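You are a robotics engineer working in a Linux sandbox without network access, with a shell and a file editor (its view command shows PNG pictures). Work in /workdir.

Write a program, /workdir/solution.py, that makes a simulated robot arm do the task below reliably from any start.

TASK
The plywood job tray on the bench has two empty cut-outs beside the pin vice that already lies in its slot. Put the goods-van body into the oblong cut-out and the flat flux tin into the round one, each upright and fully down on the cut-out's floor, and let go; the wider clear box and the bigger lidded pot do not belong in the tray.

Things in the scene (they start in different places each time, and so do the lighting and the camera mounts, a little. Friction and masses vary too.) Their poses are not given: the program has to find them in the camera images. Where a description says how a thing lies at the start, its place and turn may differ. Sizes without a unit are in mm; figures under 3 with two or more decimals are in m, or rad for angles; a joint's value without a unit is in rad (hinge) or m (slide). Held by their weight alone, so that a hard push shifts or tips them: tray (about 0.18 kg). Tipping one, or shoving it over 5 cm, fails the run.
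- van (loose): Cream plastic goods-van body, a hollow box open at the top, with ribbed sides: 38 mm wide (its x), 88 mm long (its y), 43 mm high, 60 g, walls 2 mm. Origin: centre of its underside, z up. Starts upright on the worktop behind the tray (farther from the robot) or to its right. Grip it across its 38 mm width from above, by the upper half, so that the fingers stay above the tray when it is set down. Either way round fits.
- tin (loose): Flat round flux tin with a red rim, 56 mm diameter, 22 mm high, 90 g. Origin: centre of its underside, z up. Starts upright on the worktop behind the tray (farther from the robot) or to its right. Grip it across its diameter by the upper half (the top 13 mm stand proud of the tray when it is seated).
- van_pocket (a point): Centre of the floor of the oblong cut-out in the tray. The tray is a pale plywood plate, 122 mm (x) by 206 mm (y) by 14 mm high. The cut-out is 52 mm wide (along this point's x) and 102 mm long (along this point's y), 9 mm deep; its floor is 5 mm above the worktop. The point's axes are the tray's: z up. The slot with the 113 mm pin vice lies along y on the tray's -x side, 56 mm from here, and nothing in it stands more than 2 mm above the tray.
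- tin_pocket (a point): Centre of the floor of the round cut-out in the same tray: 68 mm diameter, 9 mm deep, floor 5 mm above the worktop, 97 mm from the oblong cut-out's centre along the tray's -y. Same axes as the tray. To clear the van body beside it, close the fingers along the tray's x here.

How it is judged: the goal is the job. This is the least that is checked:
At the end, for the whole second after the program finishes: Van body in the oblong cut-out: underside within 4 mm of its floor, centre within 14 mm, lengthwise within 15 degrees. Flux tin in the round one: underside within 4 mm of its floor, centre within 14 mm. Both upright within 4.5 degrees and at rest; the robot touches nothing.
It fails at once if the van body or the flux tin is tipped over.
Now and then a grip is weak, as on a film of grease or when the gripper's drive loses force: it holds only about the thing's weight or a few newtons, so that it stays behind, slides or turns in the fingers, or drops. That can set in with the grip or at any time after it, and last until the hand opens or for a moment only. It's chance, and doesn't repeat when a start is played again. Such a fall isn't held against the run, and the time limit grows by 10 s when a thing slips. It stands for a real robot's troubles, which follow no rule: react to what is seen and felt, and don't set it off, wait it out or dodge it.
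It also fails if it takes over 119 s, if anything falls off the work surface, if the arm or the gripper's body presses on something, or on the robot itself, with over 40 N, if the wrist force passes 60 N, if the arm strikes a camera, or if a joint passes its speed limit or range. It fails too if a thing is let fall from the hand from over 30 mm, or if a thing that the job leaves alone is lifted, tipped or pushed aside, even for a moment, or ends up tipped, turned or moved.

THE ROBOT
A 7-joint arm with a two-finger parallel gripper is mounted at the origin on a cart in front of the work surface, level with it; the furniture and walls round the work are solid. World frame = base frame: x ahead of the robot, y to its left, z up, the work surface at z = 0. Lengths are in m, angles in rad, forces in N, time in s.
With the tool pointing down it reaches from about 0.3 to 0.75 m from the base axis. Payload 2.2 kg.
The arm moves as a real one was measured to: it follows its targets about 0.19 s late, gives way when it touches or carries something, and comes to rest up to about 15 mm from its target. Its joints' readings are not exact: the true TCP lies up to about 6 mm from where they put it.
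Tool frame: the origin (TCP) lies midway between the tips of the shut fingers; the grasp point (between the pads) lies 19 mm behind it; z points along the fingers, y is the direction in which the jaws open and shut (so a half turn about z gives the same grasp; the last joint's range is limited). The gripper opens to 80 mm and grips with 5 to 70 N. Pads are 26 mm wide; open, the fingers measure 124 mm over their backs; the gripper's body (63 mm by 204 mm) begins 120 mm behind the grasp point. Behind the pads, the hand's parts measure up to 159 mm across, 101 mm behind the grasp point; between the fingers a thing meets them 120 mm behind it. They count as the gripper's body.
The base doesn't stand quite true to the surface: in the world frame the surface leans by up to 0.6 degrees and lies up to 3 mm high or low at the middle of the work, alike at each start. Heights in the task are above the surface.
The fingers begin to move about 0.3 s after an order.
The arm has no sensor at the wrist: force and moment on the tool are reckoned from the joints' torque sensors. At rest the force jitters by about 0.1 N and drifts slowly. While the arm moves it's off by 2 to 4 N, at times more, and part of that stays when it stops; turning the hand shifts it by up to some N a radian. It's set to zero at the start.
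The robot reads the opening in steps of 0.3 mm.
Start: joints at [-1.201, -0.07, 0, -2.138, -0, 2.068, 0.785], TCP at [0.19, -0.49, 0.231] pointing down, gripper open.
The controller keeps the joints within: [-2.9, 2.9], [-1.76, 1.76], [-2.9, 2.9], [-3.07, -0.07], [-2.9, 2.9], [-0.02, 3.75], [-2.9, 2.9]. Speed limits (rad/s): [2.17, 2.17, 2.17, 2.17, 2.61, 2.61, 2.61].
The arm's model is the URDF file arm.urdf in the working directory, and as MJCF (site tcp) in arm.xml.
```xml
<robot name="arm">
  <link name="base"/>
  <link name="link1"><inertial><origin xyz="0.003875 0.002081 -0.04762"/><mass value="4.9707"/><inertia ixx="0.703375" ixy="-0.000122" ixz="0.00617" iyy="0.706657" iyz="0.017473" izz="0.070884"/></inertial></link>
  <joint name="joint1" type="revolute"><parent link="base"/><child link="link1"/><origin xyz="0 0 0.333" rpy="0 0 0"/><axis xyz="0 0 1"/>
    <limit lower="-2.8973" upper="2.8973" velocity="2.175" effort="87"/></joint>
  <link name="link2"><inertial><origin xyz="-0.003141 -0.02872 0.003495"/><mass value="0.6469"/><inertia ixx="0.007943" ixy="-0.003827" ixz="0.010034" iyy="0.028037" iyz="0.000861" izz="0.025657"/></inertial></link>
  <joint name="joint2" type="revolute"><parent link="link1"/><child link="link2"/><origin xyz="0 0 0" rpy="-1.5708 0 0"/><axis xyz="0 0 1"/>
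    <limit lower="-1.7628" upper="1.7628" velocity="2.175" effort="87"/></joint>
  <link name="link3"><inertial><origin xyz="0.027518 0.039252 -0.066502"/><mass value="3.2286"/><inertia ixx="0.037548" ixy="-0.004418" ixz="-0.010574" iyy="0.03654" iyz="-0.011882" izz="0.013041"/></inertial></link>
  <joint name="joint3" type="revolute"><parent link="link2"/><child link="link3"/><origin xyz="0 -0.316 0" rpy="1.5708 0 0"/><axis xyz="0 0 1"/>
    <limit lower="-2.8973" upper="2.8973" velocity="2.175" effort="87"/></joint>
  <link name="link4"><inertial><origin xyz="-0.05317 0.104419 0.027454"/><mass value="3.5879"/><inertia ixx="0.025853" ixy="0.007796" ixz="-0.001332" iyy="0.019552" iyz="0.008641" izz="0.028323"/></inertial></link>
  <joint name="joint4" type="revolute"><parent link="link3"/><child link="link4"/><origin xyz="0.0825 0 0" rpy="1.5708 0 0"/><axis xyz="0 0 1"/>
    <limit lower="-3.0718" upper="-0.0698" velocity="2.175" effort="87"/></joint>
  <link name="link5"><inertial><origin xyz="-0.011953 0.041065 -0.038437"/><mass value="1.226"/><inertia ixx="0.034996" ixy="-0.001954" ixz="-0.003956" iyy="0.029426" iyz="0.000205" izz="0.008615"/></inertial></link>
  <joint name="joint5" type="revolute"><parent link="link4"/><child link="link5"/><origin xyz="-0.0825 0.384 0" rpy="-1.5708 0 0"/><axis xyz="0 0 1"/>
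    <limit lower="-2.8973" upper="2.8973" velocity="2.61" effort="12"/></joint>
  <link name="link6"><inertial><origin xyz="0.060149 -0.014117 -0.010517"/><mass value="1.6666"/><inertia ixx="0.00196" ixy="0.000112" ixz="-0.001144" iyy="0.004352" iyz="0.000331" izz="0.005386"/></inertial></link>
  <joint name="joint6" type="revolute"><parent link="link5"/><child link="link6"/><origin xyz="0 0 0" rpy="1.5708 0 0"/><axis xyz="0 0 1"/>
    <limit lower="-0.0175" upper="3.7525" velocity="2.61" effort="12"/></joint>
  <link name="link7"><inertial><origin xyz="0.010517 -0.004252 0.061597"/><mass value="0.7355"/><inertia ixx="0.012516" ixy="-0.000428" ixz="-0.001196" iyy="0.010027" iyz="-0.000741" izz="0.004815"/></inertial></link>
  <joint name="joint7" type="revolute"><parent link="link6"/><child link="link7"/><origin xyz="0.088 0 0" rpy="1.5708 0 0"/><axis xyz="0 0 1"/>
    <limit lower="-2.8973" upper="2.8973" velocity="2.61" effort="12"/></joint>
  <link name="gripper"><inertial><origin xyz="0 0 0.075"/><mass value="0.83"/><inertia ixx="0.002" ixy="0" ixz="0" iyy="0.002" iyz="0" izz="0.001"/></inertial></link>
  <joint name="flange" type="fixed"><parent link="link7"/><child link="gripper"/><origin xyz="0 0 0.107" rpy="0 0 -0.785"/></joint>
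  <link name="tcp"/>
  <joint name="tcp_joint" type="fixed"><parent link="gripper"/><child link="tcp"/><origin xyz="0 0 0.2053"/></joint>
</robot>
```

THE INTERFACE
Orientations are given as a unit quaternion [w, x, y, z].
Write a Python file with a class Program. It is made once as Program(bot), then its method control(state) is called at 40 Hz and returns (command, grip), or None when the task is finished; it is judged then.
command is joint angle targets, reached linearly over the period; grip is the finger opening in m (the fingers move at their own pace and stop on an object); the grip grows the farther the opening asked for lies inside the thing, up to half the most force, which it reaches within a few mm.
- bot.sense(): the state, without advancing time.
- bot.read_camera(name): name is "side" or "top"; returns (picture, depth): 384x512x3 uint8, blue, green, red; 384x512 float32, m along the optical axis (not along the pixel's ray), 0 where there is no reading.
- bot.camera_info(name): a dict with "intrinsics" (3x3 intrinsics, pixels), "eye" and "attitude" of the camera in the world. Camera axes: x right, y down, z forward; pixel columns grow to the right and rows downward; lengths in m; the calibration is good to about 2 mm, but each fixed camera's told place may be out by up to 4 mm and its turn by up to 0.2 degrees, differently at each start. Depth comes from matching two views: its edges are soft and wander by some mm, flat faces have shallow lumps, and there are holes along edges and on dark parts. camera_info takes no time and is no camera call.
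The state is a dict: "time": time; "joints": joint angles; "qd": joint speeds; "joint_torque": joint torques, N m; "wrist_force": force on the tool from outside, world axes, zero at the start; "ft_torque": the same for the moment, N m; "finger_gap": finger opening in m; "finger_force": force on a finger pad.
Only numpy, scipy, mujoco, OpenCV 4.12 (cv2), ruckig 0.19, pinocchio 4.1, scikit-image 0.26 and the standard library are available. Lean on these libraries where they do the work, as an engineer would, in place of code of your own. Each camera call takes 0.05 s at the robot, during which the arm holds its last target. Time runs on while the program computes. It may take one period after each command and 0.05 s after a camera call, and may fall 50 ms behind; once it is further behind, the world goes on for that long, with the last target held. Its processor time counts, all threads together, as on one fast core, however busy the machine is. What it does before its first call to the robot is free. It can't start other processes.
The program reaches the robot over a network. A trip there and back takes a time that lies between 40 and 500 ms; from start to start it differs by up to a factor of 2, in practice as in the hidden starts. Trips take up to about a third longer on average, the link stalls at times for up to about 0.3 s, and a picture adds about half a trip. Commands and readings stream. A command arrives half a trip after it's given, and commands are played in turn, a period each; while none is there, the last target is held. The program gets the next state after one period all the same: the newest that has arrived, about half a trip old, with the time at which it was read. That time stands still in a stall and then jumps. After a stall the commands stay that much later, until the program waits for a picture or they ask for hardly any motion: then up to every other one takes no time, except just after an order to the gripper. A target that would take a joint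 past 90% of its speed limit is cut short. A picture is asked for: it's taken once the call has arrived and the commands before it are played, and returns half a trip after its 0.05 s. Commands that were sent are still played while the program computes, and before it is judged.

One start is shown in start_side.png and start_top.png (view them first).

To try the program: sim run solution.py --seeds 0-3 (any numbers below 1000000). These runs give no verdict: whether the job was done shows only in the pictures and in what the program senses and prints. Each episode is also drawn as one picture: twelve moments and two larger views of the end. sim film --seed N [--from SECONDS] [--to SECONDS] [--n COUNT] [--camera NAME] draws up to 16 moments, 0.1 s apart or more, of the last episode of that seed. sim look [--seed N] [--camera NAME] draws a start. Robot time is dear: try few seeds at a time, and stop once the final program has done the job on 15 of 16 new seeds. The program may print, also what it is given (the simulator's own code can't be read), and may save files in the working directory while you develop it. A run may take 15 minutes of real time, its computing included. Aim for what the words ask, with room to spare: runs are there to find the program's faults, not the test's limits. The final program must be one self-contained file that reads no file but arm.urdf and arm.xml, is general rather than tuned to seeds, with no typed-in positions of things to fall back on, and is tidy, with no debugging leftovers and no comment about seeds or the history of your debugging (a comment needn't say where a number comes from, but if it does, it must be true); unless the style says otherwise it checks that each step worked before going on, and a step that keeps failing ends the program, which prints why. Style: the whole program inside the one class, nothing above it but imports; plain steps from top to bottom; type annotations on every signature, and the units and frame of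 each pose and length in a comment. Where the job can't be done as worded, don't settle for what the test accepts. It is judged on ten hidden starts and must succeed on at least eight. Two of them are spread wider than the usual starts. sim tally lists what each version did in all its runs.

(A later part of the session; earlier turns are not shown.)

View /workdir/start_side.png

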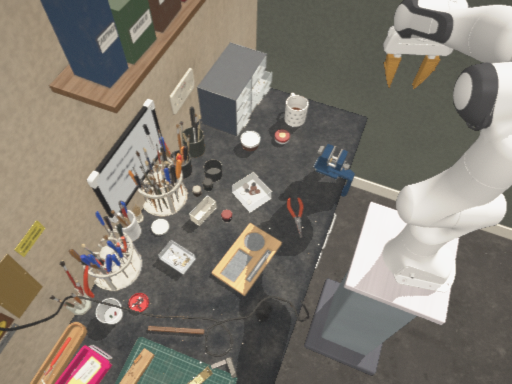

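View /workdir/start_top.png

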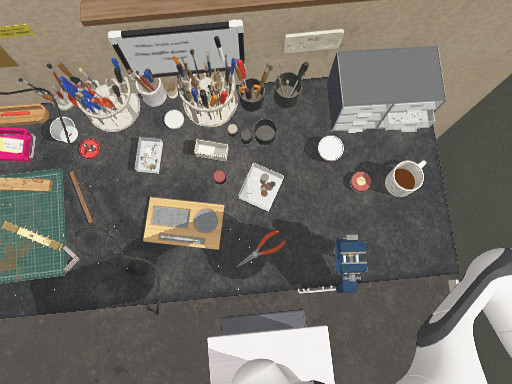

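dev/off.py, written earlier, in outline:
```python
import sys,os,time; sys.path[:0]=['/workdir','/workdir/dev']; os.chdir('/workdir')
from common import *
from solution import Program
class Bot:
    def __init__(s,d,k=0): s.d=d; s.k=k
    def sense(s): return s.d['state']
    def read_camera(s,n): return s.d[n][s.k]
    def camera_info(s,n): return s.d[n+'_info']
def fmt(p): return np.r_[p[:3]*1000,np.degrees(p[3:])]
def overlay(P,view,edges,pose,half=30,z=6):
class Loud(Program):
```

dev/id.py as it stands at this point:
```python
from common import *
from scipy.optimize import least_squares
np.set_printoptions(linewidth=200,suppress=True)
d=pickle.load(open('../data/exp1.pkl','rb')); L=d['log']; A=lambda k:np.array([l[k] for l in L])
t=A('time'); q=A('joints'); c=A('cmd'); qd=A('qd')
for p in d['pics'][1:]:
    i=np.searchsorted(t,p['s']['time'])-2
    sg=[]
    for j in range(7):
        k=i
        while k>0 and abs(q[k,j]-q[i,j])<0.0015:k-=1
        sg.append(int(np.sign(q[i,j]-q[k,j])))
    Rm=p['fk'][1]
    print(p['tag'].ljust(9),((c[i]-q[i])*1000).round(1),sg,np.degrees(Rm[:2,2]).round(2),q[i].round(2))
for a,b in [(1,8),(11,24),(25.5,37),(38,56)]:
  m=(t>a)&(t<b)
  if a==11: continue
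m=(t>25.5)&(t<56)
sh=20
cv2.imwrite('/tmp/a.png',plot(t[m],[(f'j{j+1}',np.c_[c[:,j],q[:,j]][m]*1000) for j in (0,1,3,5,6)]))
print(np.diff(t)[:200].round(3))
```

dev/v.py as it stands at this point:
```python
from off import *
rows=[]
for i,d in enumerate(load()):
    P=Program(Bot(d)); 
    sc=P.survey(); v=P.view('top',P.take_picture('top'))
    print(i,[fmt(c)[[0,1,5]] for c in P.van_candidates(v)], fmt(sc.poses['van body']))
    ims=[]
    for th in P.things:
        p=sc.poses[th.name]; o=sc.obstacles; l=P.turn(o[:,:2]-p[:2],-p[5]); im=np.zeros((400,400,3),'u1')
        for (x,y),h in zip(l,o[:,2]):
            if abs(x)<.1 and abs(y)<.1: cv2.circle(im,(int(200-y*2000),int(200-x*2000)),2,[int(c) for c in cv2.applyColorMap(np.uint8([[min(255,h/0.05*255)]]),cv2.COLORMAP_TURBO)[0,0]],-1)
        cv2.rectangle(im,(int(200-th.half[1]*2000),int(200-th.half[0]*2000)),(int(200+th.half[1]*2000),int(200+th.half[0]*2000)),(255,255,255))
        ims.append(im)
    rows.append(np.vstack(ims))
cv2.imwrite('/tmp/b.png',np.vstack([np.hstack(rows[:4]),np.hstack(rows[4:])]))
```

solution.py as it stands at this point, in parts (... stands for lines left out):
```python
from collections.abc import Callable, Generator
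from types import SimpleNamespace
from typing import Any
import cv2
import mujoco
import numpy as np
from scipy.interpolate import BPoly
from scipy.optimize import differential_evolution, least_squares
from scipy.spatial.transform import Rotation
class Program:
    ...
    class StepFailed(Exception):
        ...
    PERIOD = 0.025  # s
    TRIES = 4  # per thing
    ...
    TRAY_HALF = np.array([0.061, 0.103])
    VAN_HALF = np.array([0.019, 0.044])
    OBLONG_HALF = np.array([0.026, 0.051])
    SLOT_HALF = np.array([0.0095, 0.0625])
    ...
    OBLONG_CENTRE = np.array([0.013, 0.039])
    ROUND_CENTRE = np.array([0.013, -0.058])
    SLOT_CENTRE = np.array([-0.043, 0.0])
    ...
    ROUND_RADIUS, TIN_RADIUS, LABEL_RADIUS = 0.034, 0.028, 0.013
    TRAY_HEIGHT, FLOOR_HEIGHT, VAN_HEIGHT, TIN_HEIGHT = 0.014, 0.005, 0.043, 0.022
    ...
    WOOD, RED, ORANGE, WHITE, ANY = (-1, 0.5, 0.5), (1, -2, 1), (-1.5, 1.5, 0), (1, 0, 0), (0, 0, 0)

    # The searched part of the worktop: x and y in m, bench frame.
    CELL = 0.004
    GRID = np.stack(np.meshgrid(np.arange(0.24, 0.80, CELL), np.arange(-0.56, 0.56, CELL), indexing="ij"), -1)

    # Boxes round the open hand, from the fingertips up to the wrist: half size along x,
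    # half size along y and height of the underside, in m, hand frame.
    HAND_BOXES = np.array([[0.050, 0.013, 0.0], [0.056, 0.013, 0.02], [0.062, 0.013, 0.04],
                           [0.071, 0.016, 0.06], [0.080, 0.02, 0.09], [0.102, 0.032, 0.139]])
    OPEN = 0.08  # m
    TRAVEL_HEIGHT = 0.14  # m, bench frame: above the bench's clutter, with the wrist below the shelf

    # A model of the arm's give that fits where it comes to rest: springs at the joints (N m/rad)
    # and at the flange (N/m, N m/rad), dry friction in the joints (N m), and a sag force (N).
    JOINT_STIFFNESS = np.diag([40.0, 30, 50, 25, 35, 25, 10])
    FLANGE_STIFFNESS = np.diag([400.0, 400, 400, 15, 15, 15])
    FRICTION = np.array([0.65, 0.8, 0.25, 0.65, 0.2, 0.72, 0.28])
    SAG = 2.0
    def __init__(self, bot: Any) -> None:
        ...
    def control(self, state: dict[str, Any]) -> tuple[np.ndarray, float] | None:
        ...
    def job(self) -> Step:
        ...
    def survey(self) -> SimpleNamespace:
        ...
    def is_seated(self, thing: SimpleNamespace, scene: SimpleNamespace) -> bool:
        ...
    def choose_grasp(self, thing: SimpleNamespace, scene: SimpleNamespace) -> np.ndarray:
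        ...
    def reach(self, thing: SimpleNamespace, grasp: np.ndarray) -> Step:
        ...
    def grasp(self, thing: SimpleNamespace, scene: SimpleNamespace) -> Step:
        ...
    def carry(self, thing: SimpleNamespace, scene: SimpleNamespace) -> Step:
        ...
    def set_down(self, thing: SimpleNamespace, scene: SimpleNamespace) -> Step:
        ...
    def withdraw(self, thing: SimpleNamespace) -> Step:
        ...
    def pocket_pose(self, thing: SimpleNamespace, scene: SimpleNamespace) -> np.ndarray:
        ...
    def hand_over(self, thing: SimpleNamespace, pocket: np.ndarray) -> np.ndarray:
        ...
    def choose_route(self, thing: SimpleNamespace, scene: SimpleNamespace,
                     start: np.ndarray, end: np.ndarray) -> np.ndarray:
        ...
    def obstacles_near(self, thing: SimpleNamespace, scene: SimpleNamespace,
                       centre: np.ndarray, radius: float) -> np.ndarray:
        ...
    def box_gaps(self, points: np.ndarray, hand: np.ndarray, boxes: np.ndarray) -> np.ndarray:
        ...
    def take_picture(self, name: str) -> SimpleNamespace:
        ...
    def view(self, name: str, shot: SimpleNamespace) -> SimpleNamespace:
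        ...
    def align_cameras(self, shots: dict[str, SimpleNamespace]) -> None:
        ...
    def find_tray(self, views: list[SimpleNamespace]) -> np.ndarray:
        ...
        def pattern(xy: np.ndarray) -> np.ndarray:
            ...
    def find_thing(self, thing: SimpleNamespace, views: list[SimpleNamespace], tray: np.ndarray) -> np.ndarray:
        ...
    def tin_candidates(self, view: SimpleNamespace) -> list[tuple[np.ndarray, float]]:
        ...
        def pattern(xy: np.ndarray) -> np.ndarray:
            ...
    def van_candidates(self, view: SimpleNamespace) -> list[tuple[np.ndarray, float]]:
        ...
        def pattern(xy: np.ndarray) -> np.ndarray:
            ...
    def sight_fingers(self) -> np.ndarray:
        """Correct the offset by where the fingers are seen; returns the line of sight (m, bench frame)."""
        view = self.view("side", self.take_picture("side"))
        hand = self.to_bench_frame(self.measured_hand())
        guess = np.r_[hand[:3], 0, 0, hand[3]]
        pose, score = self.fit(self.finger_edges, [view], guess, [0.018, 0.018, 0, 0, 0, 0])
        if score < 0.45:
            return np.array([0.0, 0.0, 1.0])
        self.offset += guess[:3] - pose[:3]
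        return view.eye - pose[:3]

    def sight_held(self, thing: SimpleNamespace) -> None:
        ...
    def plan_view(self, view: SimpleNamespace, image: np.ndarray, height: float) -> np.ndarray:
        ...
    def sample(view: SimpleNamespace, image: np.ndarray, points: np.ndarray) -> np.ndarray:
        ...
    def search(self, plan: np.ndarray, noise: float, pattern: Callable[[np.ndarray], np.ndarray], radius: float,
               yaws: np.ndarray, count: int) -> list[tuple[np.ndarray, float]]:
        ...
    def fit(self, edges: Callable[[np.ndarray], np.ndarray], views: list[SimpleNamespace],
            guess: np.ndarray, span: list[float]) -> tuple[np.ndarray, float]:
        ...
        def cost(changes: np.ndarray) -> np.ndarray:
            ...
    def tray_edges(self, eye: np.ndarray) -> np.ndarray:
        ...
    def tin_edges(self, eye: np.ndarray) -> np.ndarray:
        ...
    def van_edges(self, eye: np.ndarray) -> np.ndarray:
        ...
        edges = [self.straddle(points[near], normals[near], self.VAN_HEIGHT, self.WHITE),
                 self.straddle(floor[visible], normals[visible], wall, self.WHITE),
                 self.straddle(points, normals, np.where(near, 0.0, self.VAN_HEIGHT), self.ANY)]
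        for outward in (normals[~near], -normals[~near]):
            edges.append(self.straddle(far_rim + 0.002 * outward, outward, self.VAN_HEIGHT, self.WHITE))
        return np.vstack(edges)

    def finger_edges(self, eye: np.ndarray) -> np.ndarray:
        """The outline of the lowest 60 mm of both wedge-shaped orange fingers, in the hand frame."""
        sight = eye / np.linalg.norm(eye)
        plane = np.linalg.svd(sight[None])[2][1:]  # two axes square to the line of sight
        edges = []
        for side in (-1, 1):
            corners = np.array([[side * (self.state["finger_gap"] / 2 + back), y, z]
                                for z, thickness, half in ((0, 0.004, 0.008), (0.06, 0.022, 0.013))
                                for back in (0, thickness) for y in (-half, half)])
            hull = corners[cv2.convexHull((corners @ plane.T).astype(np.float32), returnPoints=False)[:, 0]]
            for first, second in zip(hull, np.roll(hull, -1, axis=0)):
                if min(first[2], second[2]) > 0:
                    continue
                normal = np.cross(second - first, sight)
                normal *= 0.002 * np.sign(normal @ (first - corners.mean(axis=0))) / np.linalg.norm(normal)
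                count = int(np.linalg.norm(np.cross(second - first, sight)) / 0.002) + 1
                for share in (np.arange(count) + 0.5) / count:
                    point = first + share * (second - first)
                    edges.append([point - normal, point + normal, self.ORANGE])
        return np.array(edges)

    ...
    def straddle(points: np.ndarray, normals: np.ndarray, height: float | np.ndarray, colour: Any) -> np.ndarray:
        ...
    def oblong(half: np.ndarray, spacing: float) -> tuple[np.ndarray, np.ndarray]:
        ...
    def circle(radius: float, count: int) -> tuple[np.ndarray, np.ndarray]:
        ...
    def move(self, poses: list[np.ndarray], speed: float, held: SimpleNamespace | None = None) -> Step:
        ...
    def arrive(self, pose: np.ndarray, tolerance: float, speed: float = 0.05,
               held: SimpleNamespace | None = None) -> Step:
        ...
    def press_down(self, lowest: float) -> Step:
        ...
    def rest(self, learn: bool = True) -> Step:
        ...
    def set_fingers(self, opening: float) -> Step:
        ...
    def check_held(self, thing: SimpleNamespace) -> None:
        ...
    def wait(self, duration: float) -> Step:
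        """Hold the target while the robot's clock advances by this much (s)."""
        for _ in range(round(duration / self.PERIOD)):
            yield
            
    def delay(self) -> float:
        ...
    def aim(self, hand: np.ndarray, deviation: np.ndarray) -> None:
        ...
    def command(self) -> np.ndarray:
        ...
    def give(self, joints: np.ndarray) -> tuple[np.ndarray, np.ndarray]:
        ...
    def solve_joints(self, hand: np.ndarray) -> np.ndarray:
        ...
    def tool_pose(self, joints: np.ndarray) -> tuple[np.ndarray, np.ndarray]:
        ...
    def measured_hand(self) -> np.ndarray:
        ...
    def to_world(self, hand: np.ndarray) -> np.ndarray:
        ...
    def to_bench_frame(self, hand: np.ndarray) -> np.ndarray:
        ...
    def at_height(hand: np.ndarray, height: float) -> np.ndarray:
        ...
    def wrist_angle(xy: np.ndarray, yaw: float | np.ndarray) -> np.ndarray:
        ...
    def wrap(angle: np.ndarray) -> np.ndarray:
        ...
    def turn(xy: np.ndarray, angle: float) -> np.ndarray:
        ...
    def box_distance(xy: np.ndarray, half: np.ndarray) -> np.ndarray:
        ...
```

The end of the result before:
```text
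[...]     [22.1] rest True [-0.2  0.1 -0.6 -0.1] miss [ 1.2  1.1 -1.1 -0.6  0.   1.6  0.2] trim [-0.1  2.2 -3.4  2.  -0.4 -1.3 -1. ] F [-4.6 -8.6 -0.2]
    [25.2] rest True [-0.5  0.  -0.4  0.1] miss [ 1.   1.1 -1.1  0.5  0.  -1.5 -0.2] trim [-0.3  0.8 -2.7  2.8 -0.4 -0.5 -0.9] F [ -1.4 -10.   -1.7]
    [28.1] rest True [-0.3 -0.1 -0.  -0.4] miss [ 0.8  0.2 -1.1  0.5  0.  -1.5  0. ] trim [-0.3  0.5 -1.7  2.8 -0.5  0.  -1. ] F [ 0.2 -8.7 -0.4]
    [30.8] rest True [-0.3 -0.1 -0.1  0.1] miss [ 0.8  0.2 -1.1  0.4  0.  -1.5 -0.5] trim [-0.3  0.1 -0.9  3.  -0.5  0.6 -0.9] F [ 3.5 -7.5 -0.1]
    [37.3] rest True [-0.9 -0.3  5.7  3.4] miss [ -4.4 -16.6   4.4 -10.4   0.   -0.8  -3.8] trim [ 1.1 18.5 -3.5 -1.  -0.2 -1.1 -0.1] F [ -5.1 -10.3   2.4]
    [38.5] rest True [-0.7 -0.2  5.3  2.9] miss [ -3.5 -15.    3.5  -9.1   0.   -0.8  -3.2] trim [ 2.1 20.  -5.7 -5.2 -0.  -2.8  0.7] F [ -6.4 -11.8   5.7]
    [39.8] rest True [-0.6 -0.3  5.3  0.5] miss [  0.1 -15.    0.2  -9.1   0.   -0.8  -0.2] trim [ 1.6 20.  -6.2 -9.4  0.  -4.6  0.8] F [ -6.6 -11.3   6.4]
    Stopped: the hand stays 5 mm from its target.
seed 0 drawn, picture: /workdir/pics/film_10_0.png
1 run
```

```bash
cd /workdir/dev; cat > g.py <<'E'
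from off import *
import inspect, textwrap, solution
from scipy.optimize import minimize
r=pickle.load(open('data/run_245736.pkl','rb')); pickle.dump(r,open('data/cal.pkl','wb'))
def mk(r,i):
    n,pic,s=r['pics'][i]; P=Program(Bot({'state':s,n:[pic],n+'_info':r['info'][n]})); P.to_bench=r['to_bench']; P.slope=r['slope']; P.offset=r['offset'].copy()
    v=P.view(n,P.take_picture(n)); return P,v
src=textwrap.dedent(inspect.getsource(Program.finger_edges)).replace('((0, 0.004, 0.008), (0.06, 0.022, 0.013))','SH'); ns=dict(vars(solution)); exec(src,ns); f=ns['finger_edges']
D=[]
for i in range(2,len(r['pics'])):
    P,v=mk(r,i); h=P.to_bench_frame(P.measured_hand())
    if i==2: dz=h[2]; print(dz)
    D.append((P,v,np.r_[h[:2],h[2]-dz,0,0,h[3]]))
def sc(x):
    ns['SH']=((0,x[0]/1e3,x[1]/1e3),(0.06,x[2]/1e3,x[3]/1e3)); t=0
    for P,v,g in D[1:]:
        Rm=R.from_euler('xyz',g[3:]); m=f(P,Rm.inv().apply(v.eye-g[:3])); a,b=(P.sample(v,v.colour,(Rm.apply(m[:,e])+g[:3]-[x[4]/1e3,x[5]/1e3,0])[None])[0] for e in (0,1))
        t+=np.tanh(((a-b)*m[:,2]).sum(1)/50).mean()
    return -t/6
for x0 in ([4,13,25,13,5,-5],[3,8,27,13,5,-7],[6,10,25,13,5,-3]):
    o=minimize(sc,x0,method='Powell'); print(o.x,o.fun)
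sc(o.x); ims=[]
for P,v,g in D:
    p,s=P.fit(lambda e:f(P,e),[v],g,[.018,.018,0,0,0,0]); print(fmt(g),fmt(g-p)[:2],s); ims.append(overlay(P,v,lambda e:f(P,e),p,30,7))
ims.append(ims[0]*0)
cv2.imwrite('/tmp/a.png',np.vstack([np.hstack(ims[:4]),np.hstack(ims[4:8])]))
L=r['log']; A=lambda k:np.array([l[k] for l in L[:-1]]); t=A('time'); m=t<13
cv2.imwrite('/tmp/b.png',plot(t[m],[(f'j{j+1}',np.c_[A('des')[:,j],A('joints')[:,j],A('cmd')[:,j]][m&(t>0)][:].clip(A('des')[m,j][-1]-.15,A('des')[m,j][-1]+.15)*1000) for j in (1,3,5)]) if 0 else plot(t[m],[(f'j{j+1}',np.c_[A('des')[:,j],A('joints')[:,j],A('cmd')[:,j]][m].clip(A('des')[m,j][-1]-.2,A('des')[m,j][-1]+.1)*1000) for j in (1,3,5)],H=400))
E
python g.py
```

View /tmp/a.png

View /tmp/b.png

```text
0.005185761190218088
[ 1.8 12.8 29.4 13.9  4.2 -4. ] -0.38848550007548815
[ 1.9 12.8 29.4 13.9  4.3 -4.2] -0.3883515993077111
[ 3.5 12.8 29.6 14.   3.8 -2.6] -0.38953003617049936
[ 450.4 -150.3    0.     0.     0.     0.1] [ 3.8 -2.8] 0.46919245363579065
[ 451.8 -150.6   49.5    0.     0.   -68.7] [ 3.8 -1.9] 0.31243759976467633
[ 448.8 -149.6   46.8    0.     0.   -34.6] [ 4.  -3.2] 0.4495144235245492
[ 449.8 -149.9   47.8    0.     0.     0.1] [ 3.7 -3. ] 0.4831530953186543
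[ 449.6 -149.9   47.9    0.     0.    34.4] [ 3.9 -3.3] 0.4576628295500084
[ 449.7 -150.1   48.3    0.     0.    68.8] [ 4.  -2.9] 0.37316530815446547
[ 449.7 -150.1   48.3    0.     0.    90. ] [ 3.9 -2.4] 0.2730000623208929
```

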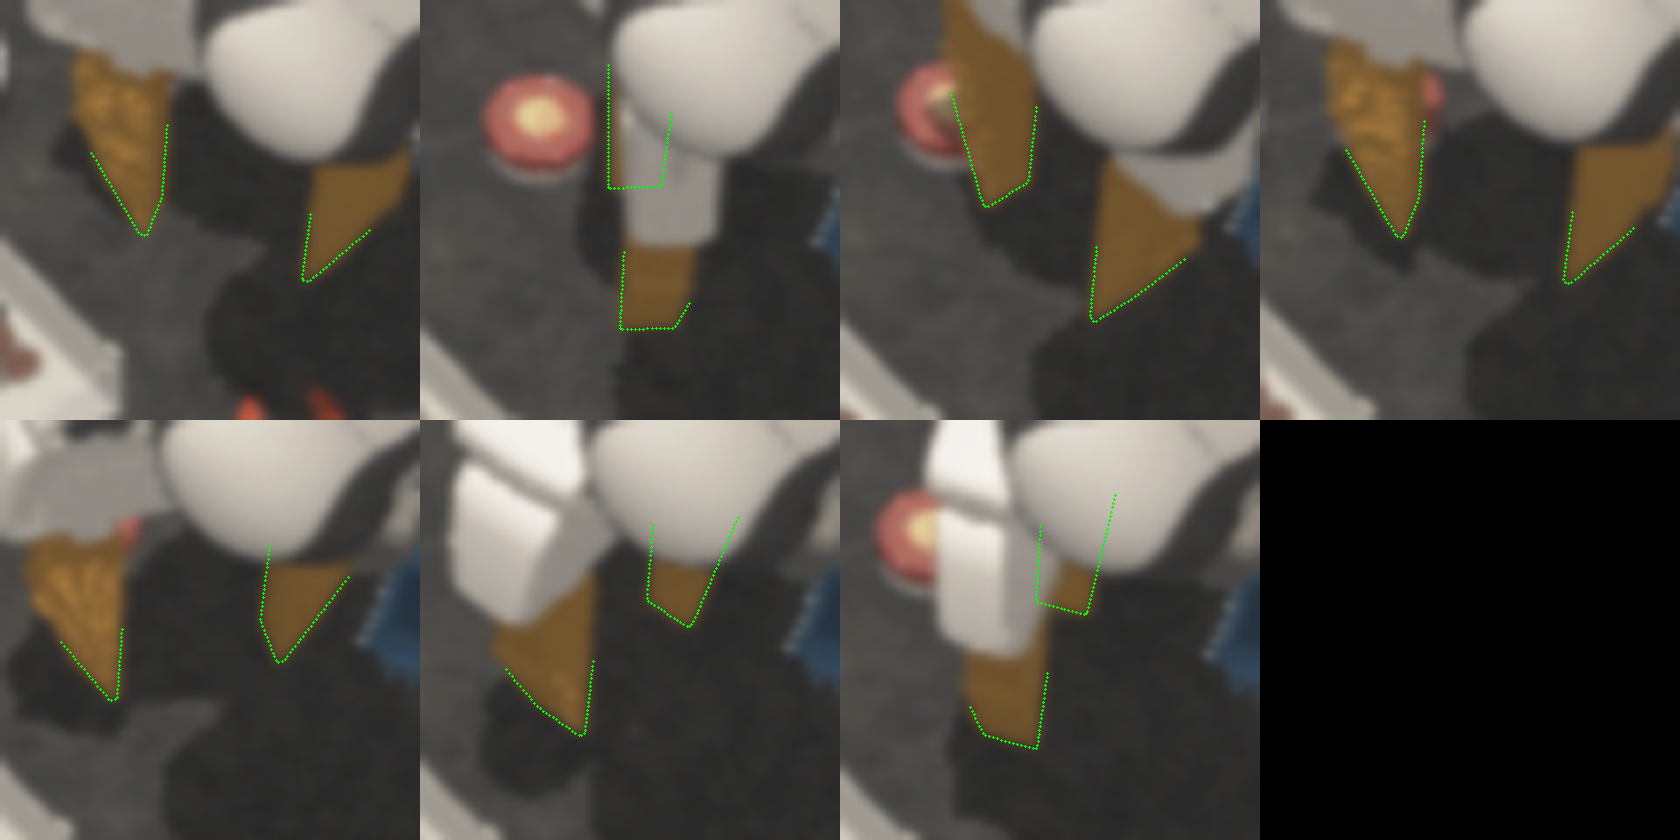

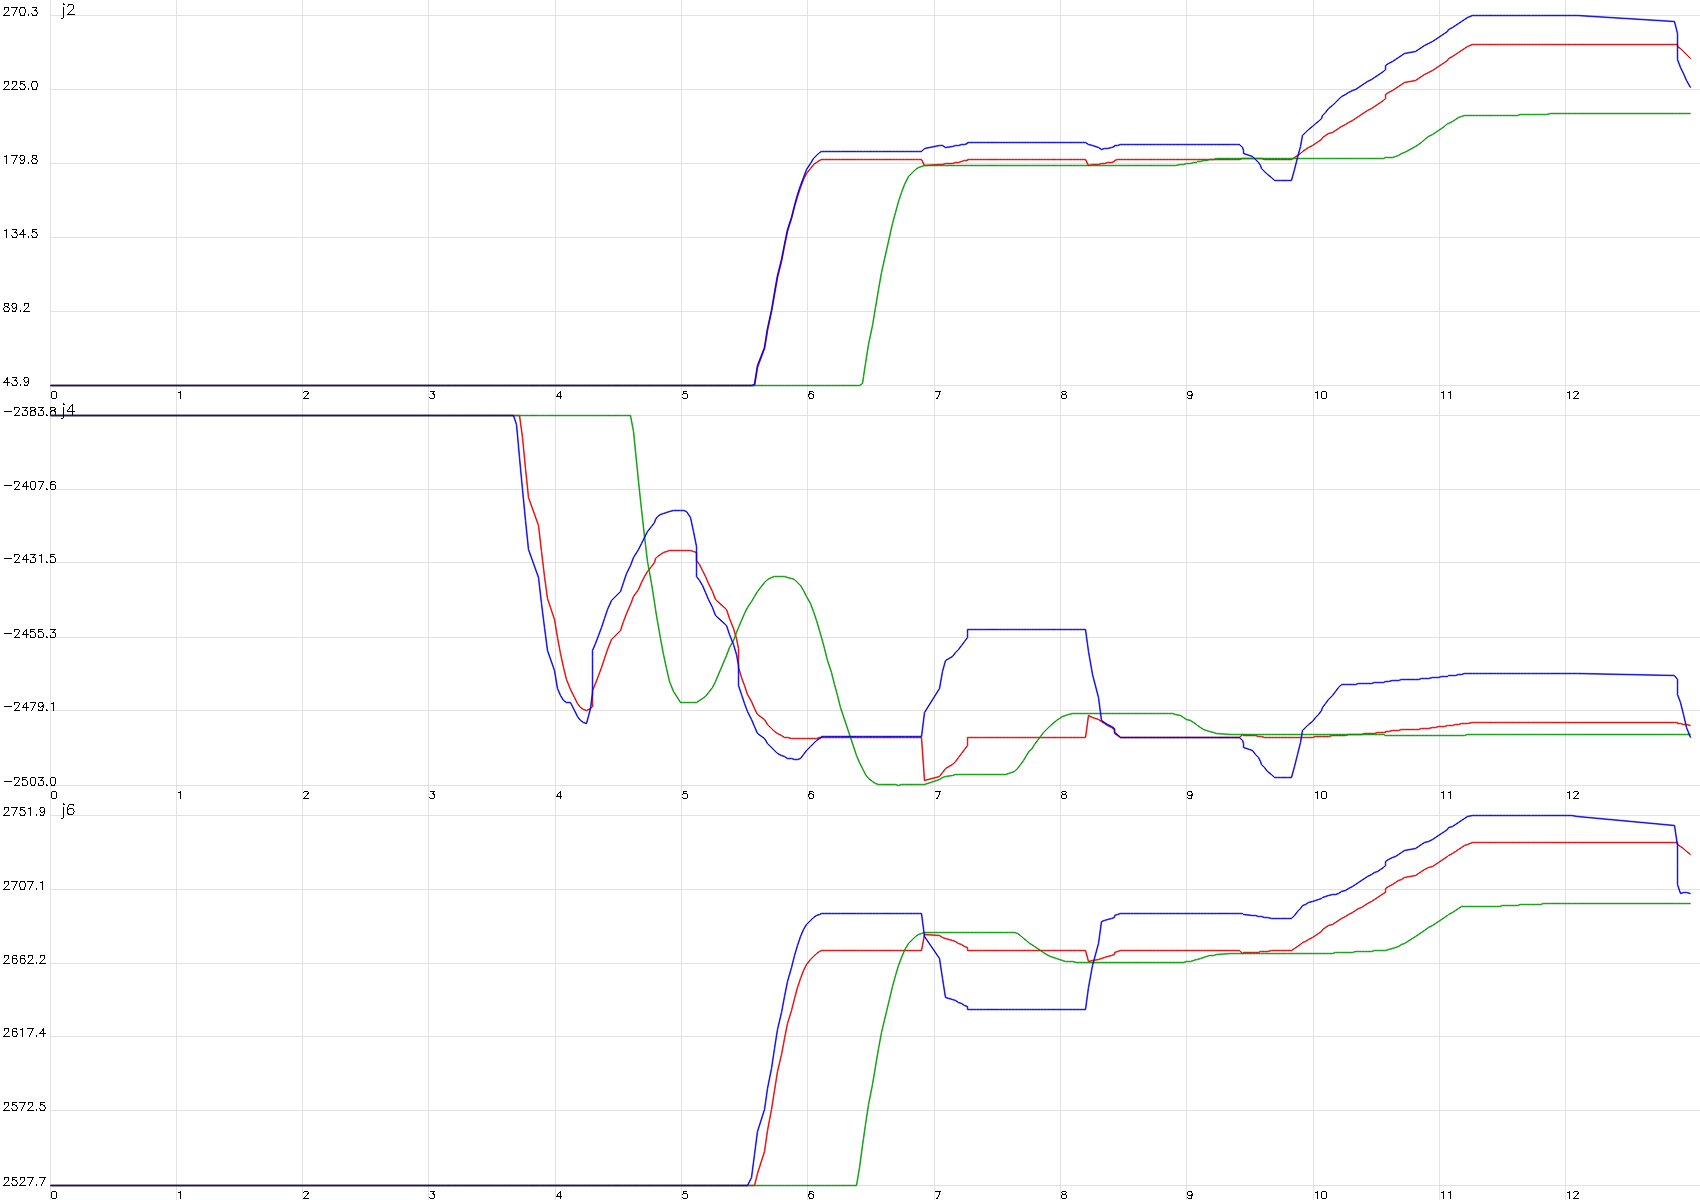

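```bash
cd /workdir; python - <<'E'
s=open('solution.py').read()
s=s.replace("((0, 0.004, 0.008), (0.06, 0.022, 0.013))","((0, 0.0035), (0.06, 0.0295))").replace("for z, thickness, half in","for z, thickness in").replace("for y in (-half, half)])","for y in (-0.013, 0.013)])")
s=s.replace("""[[0.050, 0.013, 0.0], [0.056, 0.013, 0.02], [0.062, 0.013, 0.04],
                           [0.071, 0.016, 0.06], [0.080, 0.02, 0.09], [0.102, 0.032, 0.139]]""","""[[0.049, 0.013, 0.0], [0.055, 0.013, 0.012], [0.062, 0.013, 0.026],
                           [0.070, 0.013, 0.042], [0.080, 0.02, 0.06], [0.102, 0.032, 0.139]]""")
s=s.replace("if score < 0.45:","if score < 0.2:")
s=s.replace("""        for _ in range(round(duration / self.PERIOD)):
            yield
            
""","""        end = self.state["time"] + duration
        for _ in range(round(duration / self.PERIOD)):
            yield
        while self.state["time"] < end - self.PERIOD:
            yield

""").replace("Hold the target while the robot's clock advances by this much (s).","Hold the target for this long (s), by the count of periods and by the robot's clock, which can stall.")
open('solution.py','w').write(s)
E
cat > dev/go.sh <<'E'
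cd /workdir; (cat solution.py dev/wrap.txt; echo "VERBOSE=${2:-False}") > dev/dbg.py; sim run dev/dbg.py --seeds $1
E
bash dev/go.sh 0-1 True
```

```text
seed 0: ran (65.86 s, 3.95 s of it while the program computed)
  peaks (forces smoothed over 0.04 s; joint_speed as a share of its limit): {'wrist_N': 12.96, 'joint_speed': 0.88}
  printed:
    [1.3] survey 245736 tray [457.3 212.9 -16.8] flux tin [ 180.8 -348.9   -5. ] [-0.  -0.  16.8] False van body [ 87.  143.3  -5. ] [ 0.  -0.  27.2] False
    [6.5] rest True [-2.3  3.9 -3.7 -1.3] miss [ -1.1  -0.5   5.1 -12.8   0.   11.1   5. ] trim [-4.6 -9.8 -6.2 14.  -0.3  0.2 -0.7] F [-5.5 -8.2 -0.2]
    [7.3] finger_edges shift [-5.4  8.5  0. ] [0. 0. 0.] 0.44
    [8.7] rest True [ 1.2 -2.2  5.8 -1. ] miss [-2.9 -9.3  0.4  2.3  0.  -6.5 -1.6] trim [ 0.2  7.5 -2.9  2.3 -0.4 -1.4 -0.7] F [-5.6 -7.9 -0.6]
    [10.0] rest True [ 0.1 -0.1 -0.6  1.5] miss [-0.5  2.1  0.4  2.   0.  -1.1 -1.7] trim [ 0.4  5.5 -3.1  2.2 -0.3 -0.9 -0.3] F [-5.7 -9.9  0.6]
    [13.4] rest False [ 0.3 -0.2 19.6  1.1] miss [0. 0. 0. 0. 0. 0. 0.] trim [ 0.4  5.5 -3.1  2.2 -0.3 -0.9 -0.3] F [-9.2 -6.  11.9]
    [13.4] pressed True z-lowest 20.0 xy [ 0.3 -0.2] Fz 11.9
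    [15.3] rest True [ 1.7 -0.4 -0.9  1.4] miss [ 0.1  5.5  0.4  6.1  0.   0.1 -1. ] trim [-0.5  2.7 -4.1 -0.5 -0.1 -1.4  0. ] F [-6.1 -9.1 -0.7]
    [16.7] grasp flux tin 52.1 35.0 yaw -17 [  0.   -0.2 -10.9] off [ 4.1 -3.9  7.5]
    [22.9] rest True [-2.2 -1.7 -1.6 -0.8] miss [-2.2 -0.7  0.4 -6.   0.   2.4 -1.1] trim [ 2.2 -1.3 -2.4  7.  -0.3 -0.2  0. ] F [-5.  -6.9 -1. ]
    [23.7] tin_edges shift [-0.3 -4.3  0. ] [0. 0. 0.] 0.18
    [25.1] rest True [0.  0.3 0.6 0.2] miss [ 0.1 -1.6  0.4 -0.2  0.  -0.7  0.3] trim [ 1.7  0.5 -3.1  6.1 -0.3 -0.3  0. ] F [-5.6 -8.7 -2.1]
    [27.8] rest False [ 1.2  0.5  6.6 -0.1] miss [0. 0. 0. 0. 0. 0. 0.] trim [ 1.7  0.5 -3.1  6.1 -0.3 -0.3  0. ] F [-6.2 -8.2  2.7]
    [27.8] pressed True z-lowest 6.2 xy [1.2 0.5] Fz 2.7
    [29.1] rest False [ 1.1  0.5  2.1 -0.1] miss [0. 0. 0. 0. 0. 0. 0.] trim [ 1.7  0.5 -3.1  6.1 -0.3 -0.3  0. ] F [-5.3 -8.1  0.6]
    [35.1] survey 245736 tray [457.4 213.  -16.6] flux tin [0.9 1.1 2.1] [-2.2 -2.8 16.6] True van body [ 87.5 142.9  -5. ] [ 0.  -0.  27.2] False
    [40.7] rest True [ 0.4 -0.1 -4.3 -2.2] miss [-1.1  6.6  0.7 -0.8  0.   7.8  1.6] trim [  3.4 -13.6  -2.5  13.7  -0.4  -0.9  -0.5] F [-3.3 -8.4  0.7]
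    [41.5] finger_edges shift [-0.2 -4.6  0. ] [0. 0. 0.] 0.41
    [42.9] rest True [1.7 1.2 4.4 1.8] miss [-0.2 -1.8  0.4  8.2 -0.  -6.9 -1.6] trim [ 3.   0.1 -3.1  1.8 -0.3 -1.8 -0.1] F [-2.8 -9.8 -0. ]
    [44.2] rest True [-0.5 -0.4  0.7  0.1] miss [-0.2 -1.8  0.1 -0.9  0.  -2.1 -0.3] trim [ 3.4  2.3 -2.9  1.3 -0.3 -1.2 -0. ] F [ -2.7 -10.6  -0.7]
    [46.2] rest True [-1.4 -0.9  0.7 -0.2] miss [-0.2 -5.9  0.  -8.3  0.   2.1  0. ] trim [ 3.8  5.5 -2.6  4.  -0.3 -1.2 -0. ] F [-3.5 -8.6 -0.1]
    [47.9] grasp van body 36.3 35.0 yaw 11 [  0.    0.6 -25.7] off [4.3 0.7 7.5]
    [51.1] rest True [ 0.4 -0.3 -1.1  0.1] miss [ 4.5  3.7 -4.8  2.6  0.  -0.6 -0.3] trim [ 2.5  1.9  0.3  4.4 -0.2 -0.7  0. ] F [-6.3 -8.8 -0.7]
    [51.8] van_edges shift [-0.4 -1.1  0. ] [0. 0. 0.] 0.16
    [53.1] rest True [ 0.7 -1.1  0.5 -0.7] miss [ 3.  -0.7 -4.8  0.3  0.  -0.8 -1. ] trim [ 3.6  3.2  5.1  3.5 -0.2 -0.7  0. ] F [-4.8 -8.  -0.4]
    [55.7] rest False [ 0.7 -0.3  7.4 -0.3] miss [0. 0. 0. 0. 0. 0. 0.] trim [ 3.6  3.2  5.1  3.5 -0.2 -0.7  0. ] F [-6.5 -8.   3.8]
    [55.7] pressed True z-lowest 7.0 xy [ 0.7 -0.3] Fz 3.8
    [57.0] rest False [ 0.7 -0.3  2.1 -0.3] miss [0. 0. 0. 0. 0. 0. 0.] trim [ 3.6  3.2  5.1  3.5 -0.2 -0.7  0. ] F [-6.  -7.5  1.5]
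    [63.2] survey 245736 tray [457.7 213.1 -16.7] flux tin [0.1 0.8 2.2] [-2.4 -0.8 16.7] True van body [-1.4  2.4  1.7] [1.8 1.9 0.1] True
    Done: the van body and the flux tin are seated in the tray.
seed 1: stopped at 119.01 s: out of time (119.01 s, 5.72 s of it while the program computed)
  peaks (forces smoothed over 0.04 s; joint_speed as a share of its limit): {'wrist_N': 10.4, 'joint_speed': 0.91}
  printed:
    [1.0] survey 247970 tray [401.9 174.2  15.9] flux tin [  18.7 -455.2   -5. ] [ -0.   -0.  -15.9] False van body [197.1  25.5  -5. ] [  0.    0.  -11.3] False
    [5.6] rest True [-1.1  3.5 -3.6 -1.4] miss [  1.1  -1.2   2.6 -13.2   0.   12.6   4.8] trim [ -6.3 -10.   -6.2  12.8  -0.4  -0.8  -0.7] F [-0.6  6.2  0.8]
    [6.2] finger_edges shift [-6.7  4.2  0. ] [0. 0. 0.] 0.35
    [7.5] rest True [ 0.1 -1.1  5.8 -0.6] miss [ -3.2 -10.    1.7  -0.5   0.   -6.3  -1.1] trim [-2.   8.8 -4.4  2.6 -0.5 -1.7 -0.7] F [-1.1  6.   0.2]
    [8.6] rest True [-0.3 -0.2 -0.5  0.2] miss [-2.3  1.3  1.7  0.9  0.  -1.  -1.2] trim [ 0.3  6.8 -4.1  3.4 -0.6 -1.1 -0.5] F [-0.3  6.1  0.9]
    [11.8] rest False [ 0.3  0.1 14.1  1.1] miss [0. 0. 0. 0. 0. 0. 0.] trim [ 0.3  6.8 -4.1  3.4 -0.6 -1.1 -0.5] F [-0.8  7.5  7.3]
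    [11.8] pressed True z-lowest 14.0 xy [0.3 0.1] Fz 7.3
    [13.4] rest True [ 0.8 -0.1 -1.1  1.2] miss [-1.3  2.8  1.5  1.   0.   3.5 -1.2] trim [ 0.3  3.4 -5.4  4.2 -0.5 -2.  -0.2] F [1.4 6.7 0.4]
    [14.7] grasp flux tin 52.1 35.3 yaw -54 [  0.   -0.4 -10.9] off [ 6.6 -4.1  7.6]
    [20.5] rest True [-1.5 -1.  -2.3 -2.5] miss [-0.9  5.1 -0.5  0.2  0.  -0.9  1.1] trim [ 2.1 -3.4 -3.7  9.  -0.9  0.1 -0.7] F [-2.8  7.  -2. ]
    [21.1] tin_edges shift [-0.9 -5.5  0. ] [0. 0. 0.] 0.27
    [22.2] rest True [0.7 0.3 1.5 2.9] miss [ 0.7 -2.9 -0.5  1.3  0.  -2.8 -2.6] trim [ 1.2  0.6 -4.   5.6 -0.5 -0.2 -0. ] F [-3.6  5.6 -1.2]
    [23.3] rest True [0.4 0.2 0.1 0.3] miss [ 0.7  0.9 -0.4  1.8  0.  -1.  -0. ] trim [ 0.7  0.7 -4.1  4.2 -0.5 -0.2  0. ] F [-3.6  7.2  0.3]
    [25.8] rest False [ 1.3  0.5  6.6 -0.1] miss [0. 0. 0. 0. 0. 0. 0.] trim [ 0.7  0.7 -4.1  4.2 -0.5 -0.2  0. ] F [-3.6  6.7  4. ]
    [25.8] pressed True z-lowest 6.2 xy [1.3 0.5] Fz 4.0
    [26.9] rest False [ 1.3  0.5  2.1 -0. ] miss [0. 0. 0. 0. 0. 0. 0.] trim [ 0.7  0.7 -4.1  4.2 -0.5 -0.2  0. ] F [-2.6  7.   1.5]
    [32.8] survey 247970 tray [401.9 174.2  15.9] flux tin [2.9 0.2 2.9] [ -2.4  -2.1 -15.9] True van body [197.2  25.4  -5. ] [  0.    0.  -11.3] False
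    [38.0] rest True [-0.8  0.4 -4.6 -0.7] miss [-5.7  5.5  6.3 -4.1  0.   9.6  0.5] trim [  2.9 -13.1  -6.2  13.8  -0.9  -0.8  -0.1] F [-3.   8.1  0.6]
    [38.7] finger_edges shift [ 0.6 -5.8  0. ] [0. 0. 0.] 0.43
    [40.0] rest True [2.4 1.2 4.2 0.8] miss [ 2.8 -1.4 -2.6  8.9  0.  -6.6 -0.2] trim [ 1.  -0.7 -5.6  1.5 -0.7 -2.   0. ] F [-4.   6.3 -0.2]
    [41.1] rest True [-0.2 -1.   0.5 -0.4] miss [ 2.9 -1.4 -4.  -0.3  0.  -2.6 -0.2] trim [ 1.1  0.9 -2.3  1.2 -0.5 -1.2 -0. ] F [-1.4  7.3  0.4]
    [43.0] rest True [-1.3 -1.7  1.  -0.2] miss [ 3.  -6.8 -4.  -8.6  0.   1.8 -0.2] trim [ 1.2  4.9  1.1  4.  -0.3 -1.2 -0. ] F [-4.3  5.6 -0.4]
    [44.2] rest True [ 0.6 -0.7  1.2 -0.2] miss [ 3.  -2.6 -4.  -1.4  0.   0.3 -0.2] trim [ 1.3  8.9  4.4  2.3 -0.  -1.8 -0. ] F [-3.   5.5  0.8]
    [45.6] grasp van body 36.0 35.0 yaw 5 [  0.    0.8 -26.3] off [6.  1.7 7.6]
    [49.2] rest True [-0.5 -0.1 -3.1 -2.4] miss [-0.5  9.2  0.8  3.1  0.   0.8  2.7] trim [ 1.6 -0.1  4.   5.9 -0.3 -0.4 -0.7] F [-3.1  6.7  0.8]
    [49.9] van_edges shift [-1.4  7.1  0. ] [0. 0. 0.] 0.22
    [51.1] rest True [ 0.8  0.6  0.3 -0. ] miss [-0.6  1.7  0.8  3.4  0.  -1.9  0.2] trim [ 1.6  0.2  3.4  3.1 -0.3 -0.5 -0.7] F [-2.9  8.1  0.7]
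    [53.6] rest False [0.4 0.4 7.  0.2] miss [0. 0. 0. 0. 0. 0. 0.] trim [ 1.6  0.2  3.4  3.1 -0.3 -0.5 -0.7] F [-5.   6.7  5.4]
    [53.6] pressed True z-lowest 6.6 xy [0.4 0.4] Fz 5.4
    [54.8] rest False [0.4 0.4 2.1 0.2] miss [0. 0. 0. 0. 0. 0. 0.] trim [ 1.6  0.2  3.4  3.1 -0.3 -0.5 -0.7] F [-4.1  7.   2.2]
    [60.4] survey 247970 tray [402.  174.   15.9] flux tin [2.9 0.2 2.7] [ -2.7  -2.2 -15.9] True van body [-4.9 -6.6  0.9] [ 0.2  6.7 -1.6] False
    [65.2] rest True [-1.9  0.  -3.8  2.6] miss [-6.2  5.1  8.2 -6.3  0.  10.4 -0.7] trim [ 2.  -8.8 -2.8 12.8  0.  -0.9 -0.2] F [-2.7  7.6 -0.1]
    [65.8] finger_edges shift [-17.4  12.5   0. ] [0. 0. 0.] 0.37
    [67.4] rest True [ 1.6  0.8  5.3 -1.7] miss [  2.9 -10.3  -2.8   3.    0.   -8.2   1.8] trim [ 1.   5.2 -1.2  2.1 -0.2 -1.8 -0.7] F [-4.1  6.2  0.6]
    [68.5] rest True [-0.   0.  -0.2  0.1] miss [ 2.9  1.4 -2.8  1.7  0.  -1.9  0.1] trim [-0.4  4.2  0.   1.8 -0.2 -1.1 -0.7] F [-2.8  6.9  0.7]
    [70.5] rest True [-0.3 -0.6 -0.6 -0.3] miss [ 2.1  0.2 -2.8 -1.8  0.   1.8 -0.4] trim [-0.5  2.8  2.2  3.9 -0.2 -1.1 -0.7] F [-2.7  6.2  0.9]
    [72.0] grasp van body 36.3 34.9 yaw 14 [  0.    0.7 -24.5] off [ 23.4 -10.9   7.6]
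    [74.2] rest True [-0.  -1.3 -1.  -1. ] miss [ 0.3  2.1 -2.7 -0.1  0.   0.1 -1.4] trim [ 1.7 -0.1  5.9  6.  -0.4 -0.4 -0.7] F [-3.1  7.1 -0.1]
    [74.8] van_edges shift [ 9. 14.  0.] [0. 0. 0.] 0.21
    [76.3] rest True [ 1.2  0.4 -0.1  0. ] miss [ 2.3  3.4 -2.5  4.5  0.  -1.6 -0.3] trim [ 1.  -1.   6.2  3.  -0.4 -0.5 -0.7] F [-4.4  6.5 -1.7]
    [78.8] rest False [ 0.8  2.3 15.4  4.1] miss [0. 0. 0. 0. 0. 0. 0.] trim [ 1.  -1.   6.2  3.  -0.4 -0.5 -0.7] F [-6.7  5.8 10.4]
    [78.8] pressed True z-lowest 15.0 xy [0.8 2.3] Fz 10.4
    78.8 s: the van body touched down 7 mm early.
    [80.2] rest True [0.9 1.1 2.1 1.6] miss [-0.2 -3.4  1.6  1.9  0.  -2.4 -0.3] trim [-0.3  4.4  4.  -2.  -0.2 -1.3 -0.4] F [-3.5  7.3 -0.7]
    [80.9] van_edges shift [  5.1 -13.9   0. ] [0. 0. 0.] 0.2
    [82.2] rest True [-1.9 -0.9 -1.4  1.7] miss [-1.5 -0.9  1.6 -5.6  0.   2.9 -1.6] trim [-0.1  1.4  2.8  4.3  0.  -0.6  0. ] F [-3.3  5.3  0.2]
    [83.5] rest True [0.2 0.2 0.3 0.1] miss [-1.5 -0.9  1.6 -0.7  0.   1.4  0. ] trim [ 0.3  2.4  1.9  4.   0.  -1.2  0. ] F [-2.5  6.4 -2.6]
    [86.0] rest False [0.5 0.4 2.2 0. ] miss [0. 0. 0. 0. 0. 0. 0.] trim [ 0.3  2.4  1.9  4.   0.  -1.2  0. ] F [-4.6  6.5  1.5]
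    [86.0] pressed False z-lowest 1.8 xy [0.5 0.4] Fz 1.5
    [87.2] rest False [0.5 0.4 2.  0.1] miss [0. 0. 0. 0. 0. 0. 0.] trim [ 0.3  2.4  1.9  4.   0.  -1.2  0. ] F [-4.8  6.4  1.7]
    [93.0] survey 247970 tray [405.6 174.9  14.7] flux tin [2.2 0.2 2.8] [ -3.   -0.3 -14.7] True van body [-7.   5.8 -1.3] [4.3 5.4 2.1] False
    [97.6] rest True [-1.6 -0.1 -4.4 -0.9] miss [-6.4  8.5  7.5 -2.7  0.   7.5  2. ] trim [ 2.1 -9.2 -2.7 12.9 -0.1 -0.7 -0.3] F [-3.9  6.8  1.8]
    [98.3] finger_edges shift [-15.3   0.3   0. ] [0. 0. 0.] 0.32
    [99.7] rest True [ 1.4  0.9  5.4 -1.3] miss [  2.5 -10.3  -2.    2.7   0.   -8.1   1.8] trim [ 0.8  5.3 -2.   2.2 -0.2 -1.6 -0.7] F [-3.7  5.1 -1.5]
    [100.9] rest True [-0.   0.1 -0.2  0.1] miss [ 2.3  1.3 -1.9  1.5  0.  -1.5  0.2] trim [-0.5  4.4 -1.4  1.8 -0.2 -1.1 -0.7] F [-4.3  6.5  1.1]
    [102.9] rest True [ 0.7 -0.2  0.6 -0.4] miss [ 1.1 -1.6 -2.  -1.   0.   2.3 -0.4] trim [-0.   6.5  0.5  0.8 -0.3 -2.3 -0.7] F [-3.1  5.5  0.8]
    104.5 s: the fingers did not shut on the van body; looking again.
    [110.4] survey 247970 tray [405.5 174.7  14.6] flux tin [2.1 0.2 2.7] [ -3.6  -0.1 -14.6] True van body [-8.2  3.8  0.2] [1.3 4.9 0.5] False
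    [115.1] rest True [-2.5  0.  -6.   2.4] miss [-10.5  11.3  12.3  -3.    0.    7.9  -0.7] trim [ 2.  -9.6 -6.2 13.  -0.  -0.9 -0.3] F [-3.6  6.7 -0.1]
    [115.7] finger_edges shift [-15.3  13.2   0. ] [0. 0. 0.] 0.3
    [117.3] rest True [ 1.9 -0.5  5.6 -2.5] miss [  5.2 -10.7  -7.3   2.5  -0.   -8.3   0.4] trim [ 2.4  5.5 -0.1  2.1 -0.3 -1.7 -0.7] F [-3.4  8.6  0.1]
    [118.5] rest True [ 0.4 -1.1 -0.3 -0.8] miss [ 5.2  1.5 -7.3  1.6  0.  -1.7 -1.2] trim [ 2.5  4.3  5.7  2.  -0.3 -1.1 -0.7] F [-3.1  6.  -0.4]
seed 0 drawn, picture: /workdir/pics/film_12_0.png
seed 1 drawn, picture: /workdir/pics/film_12_1.png
2 run
```

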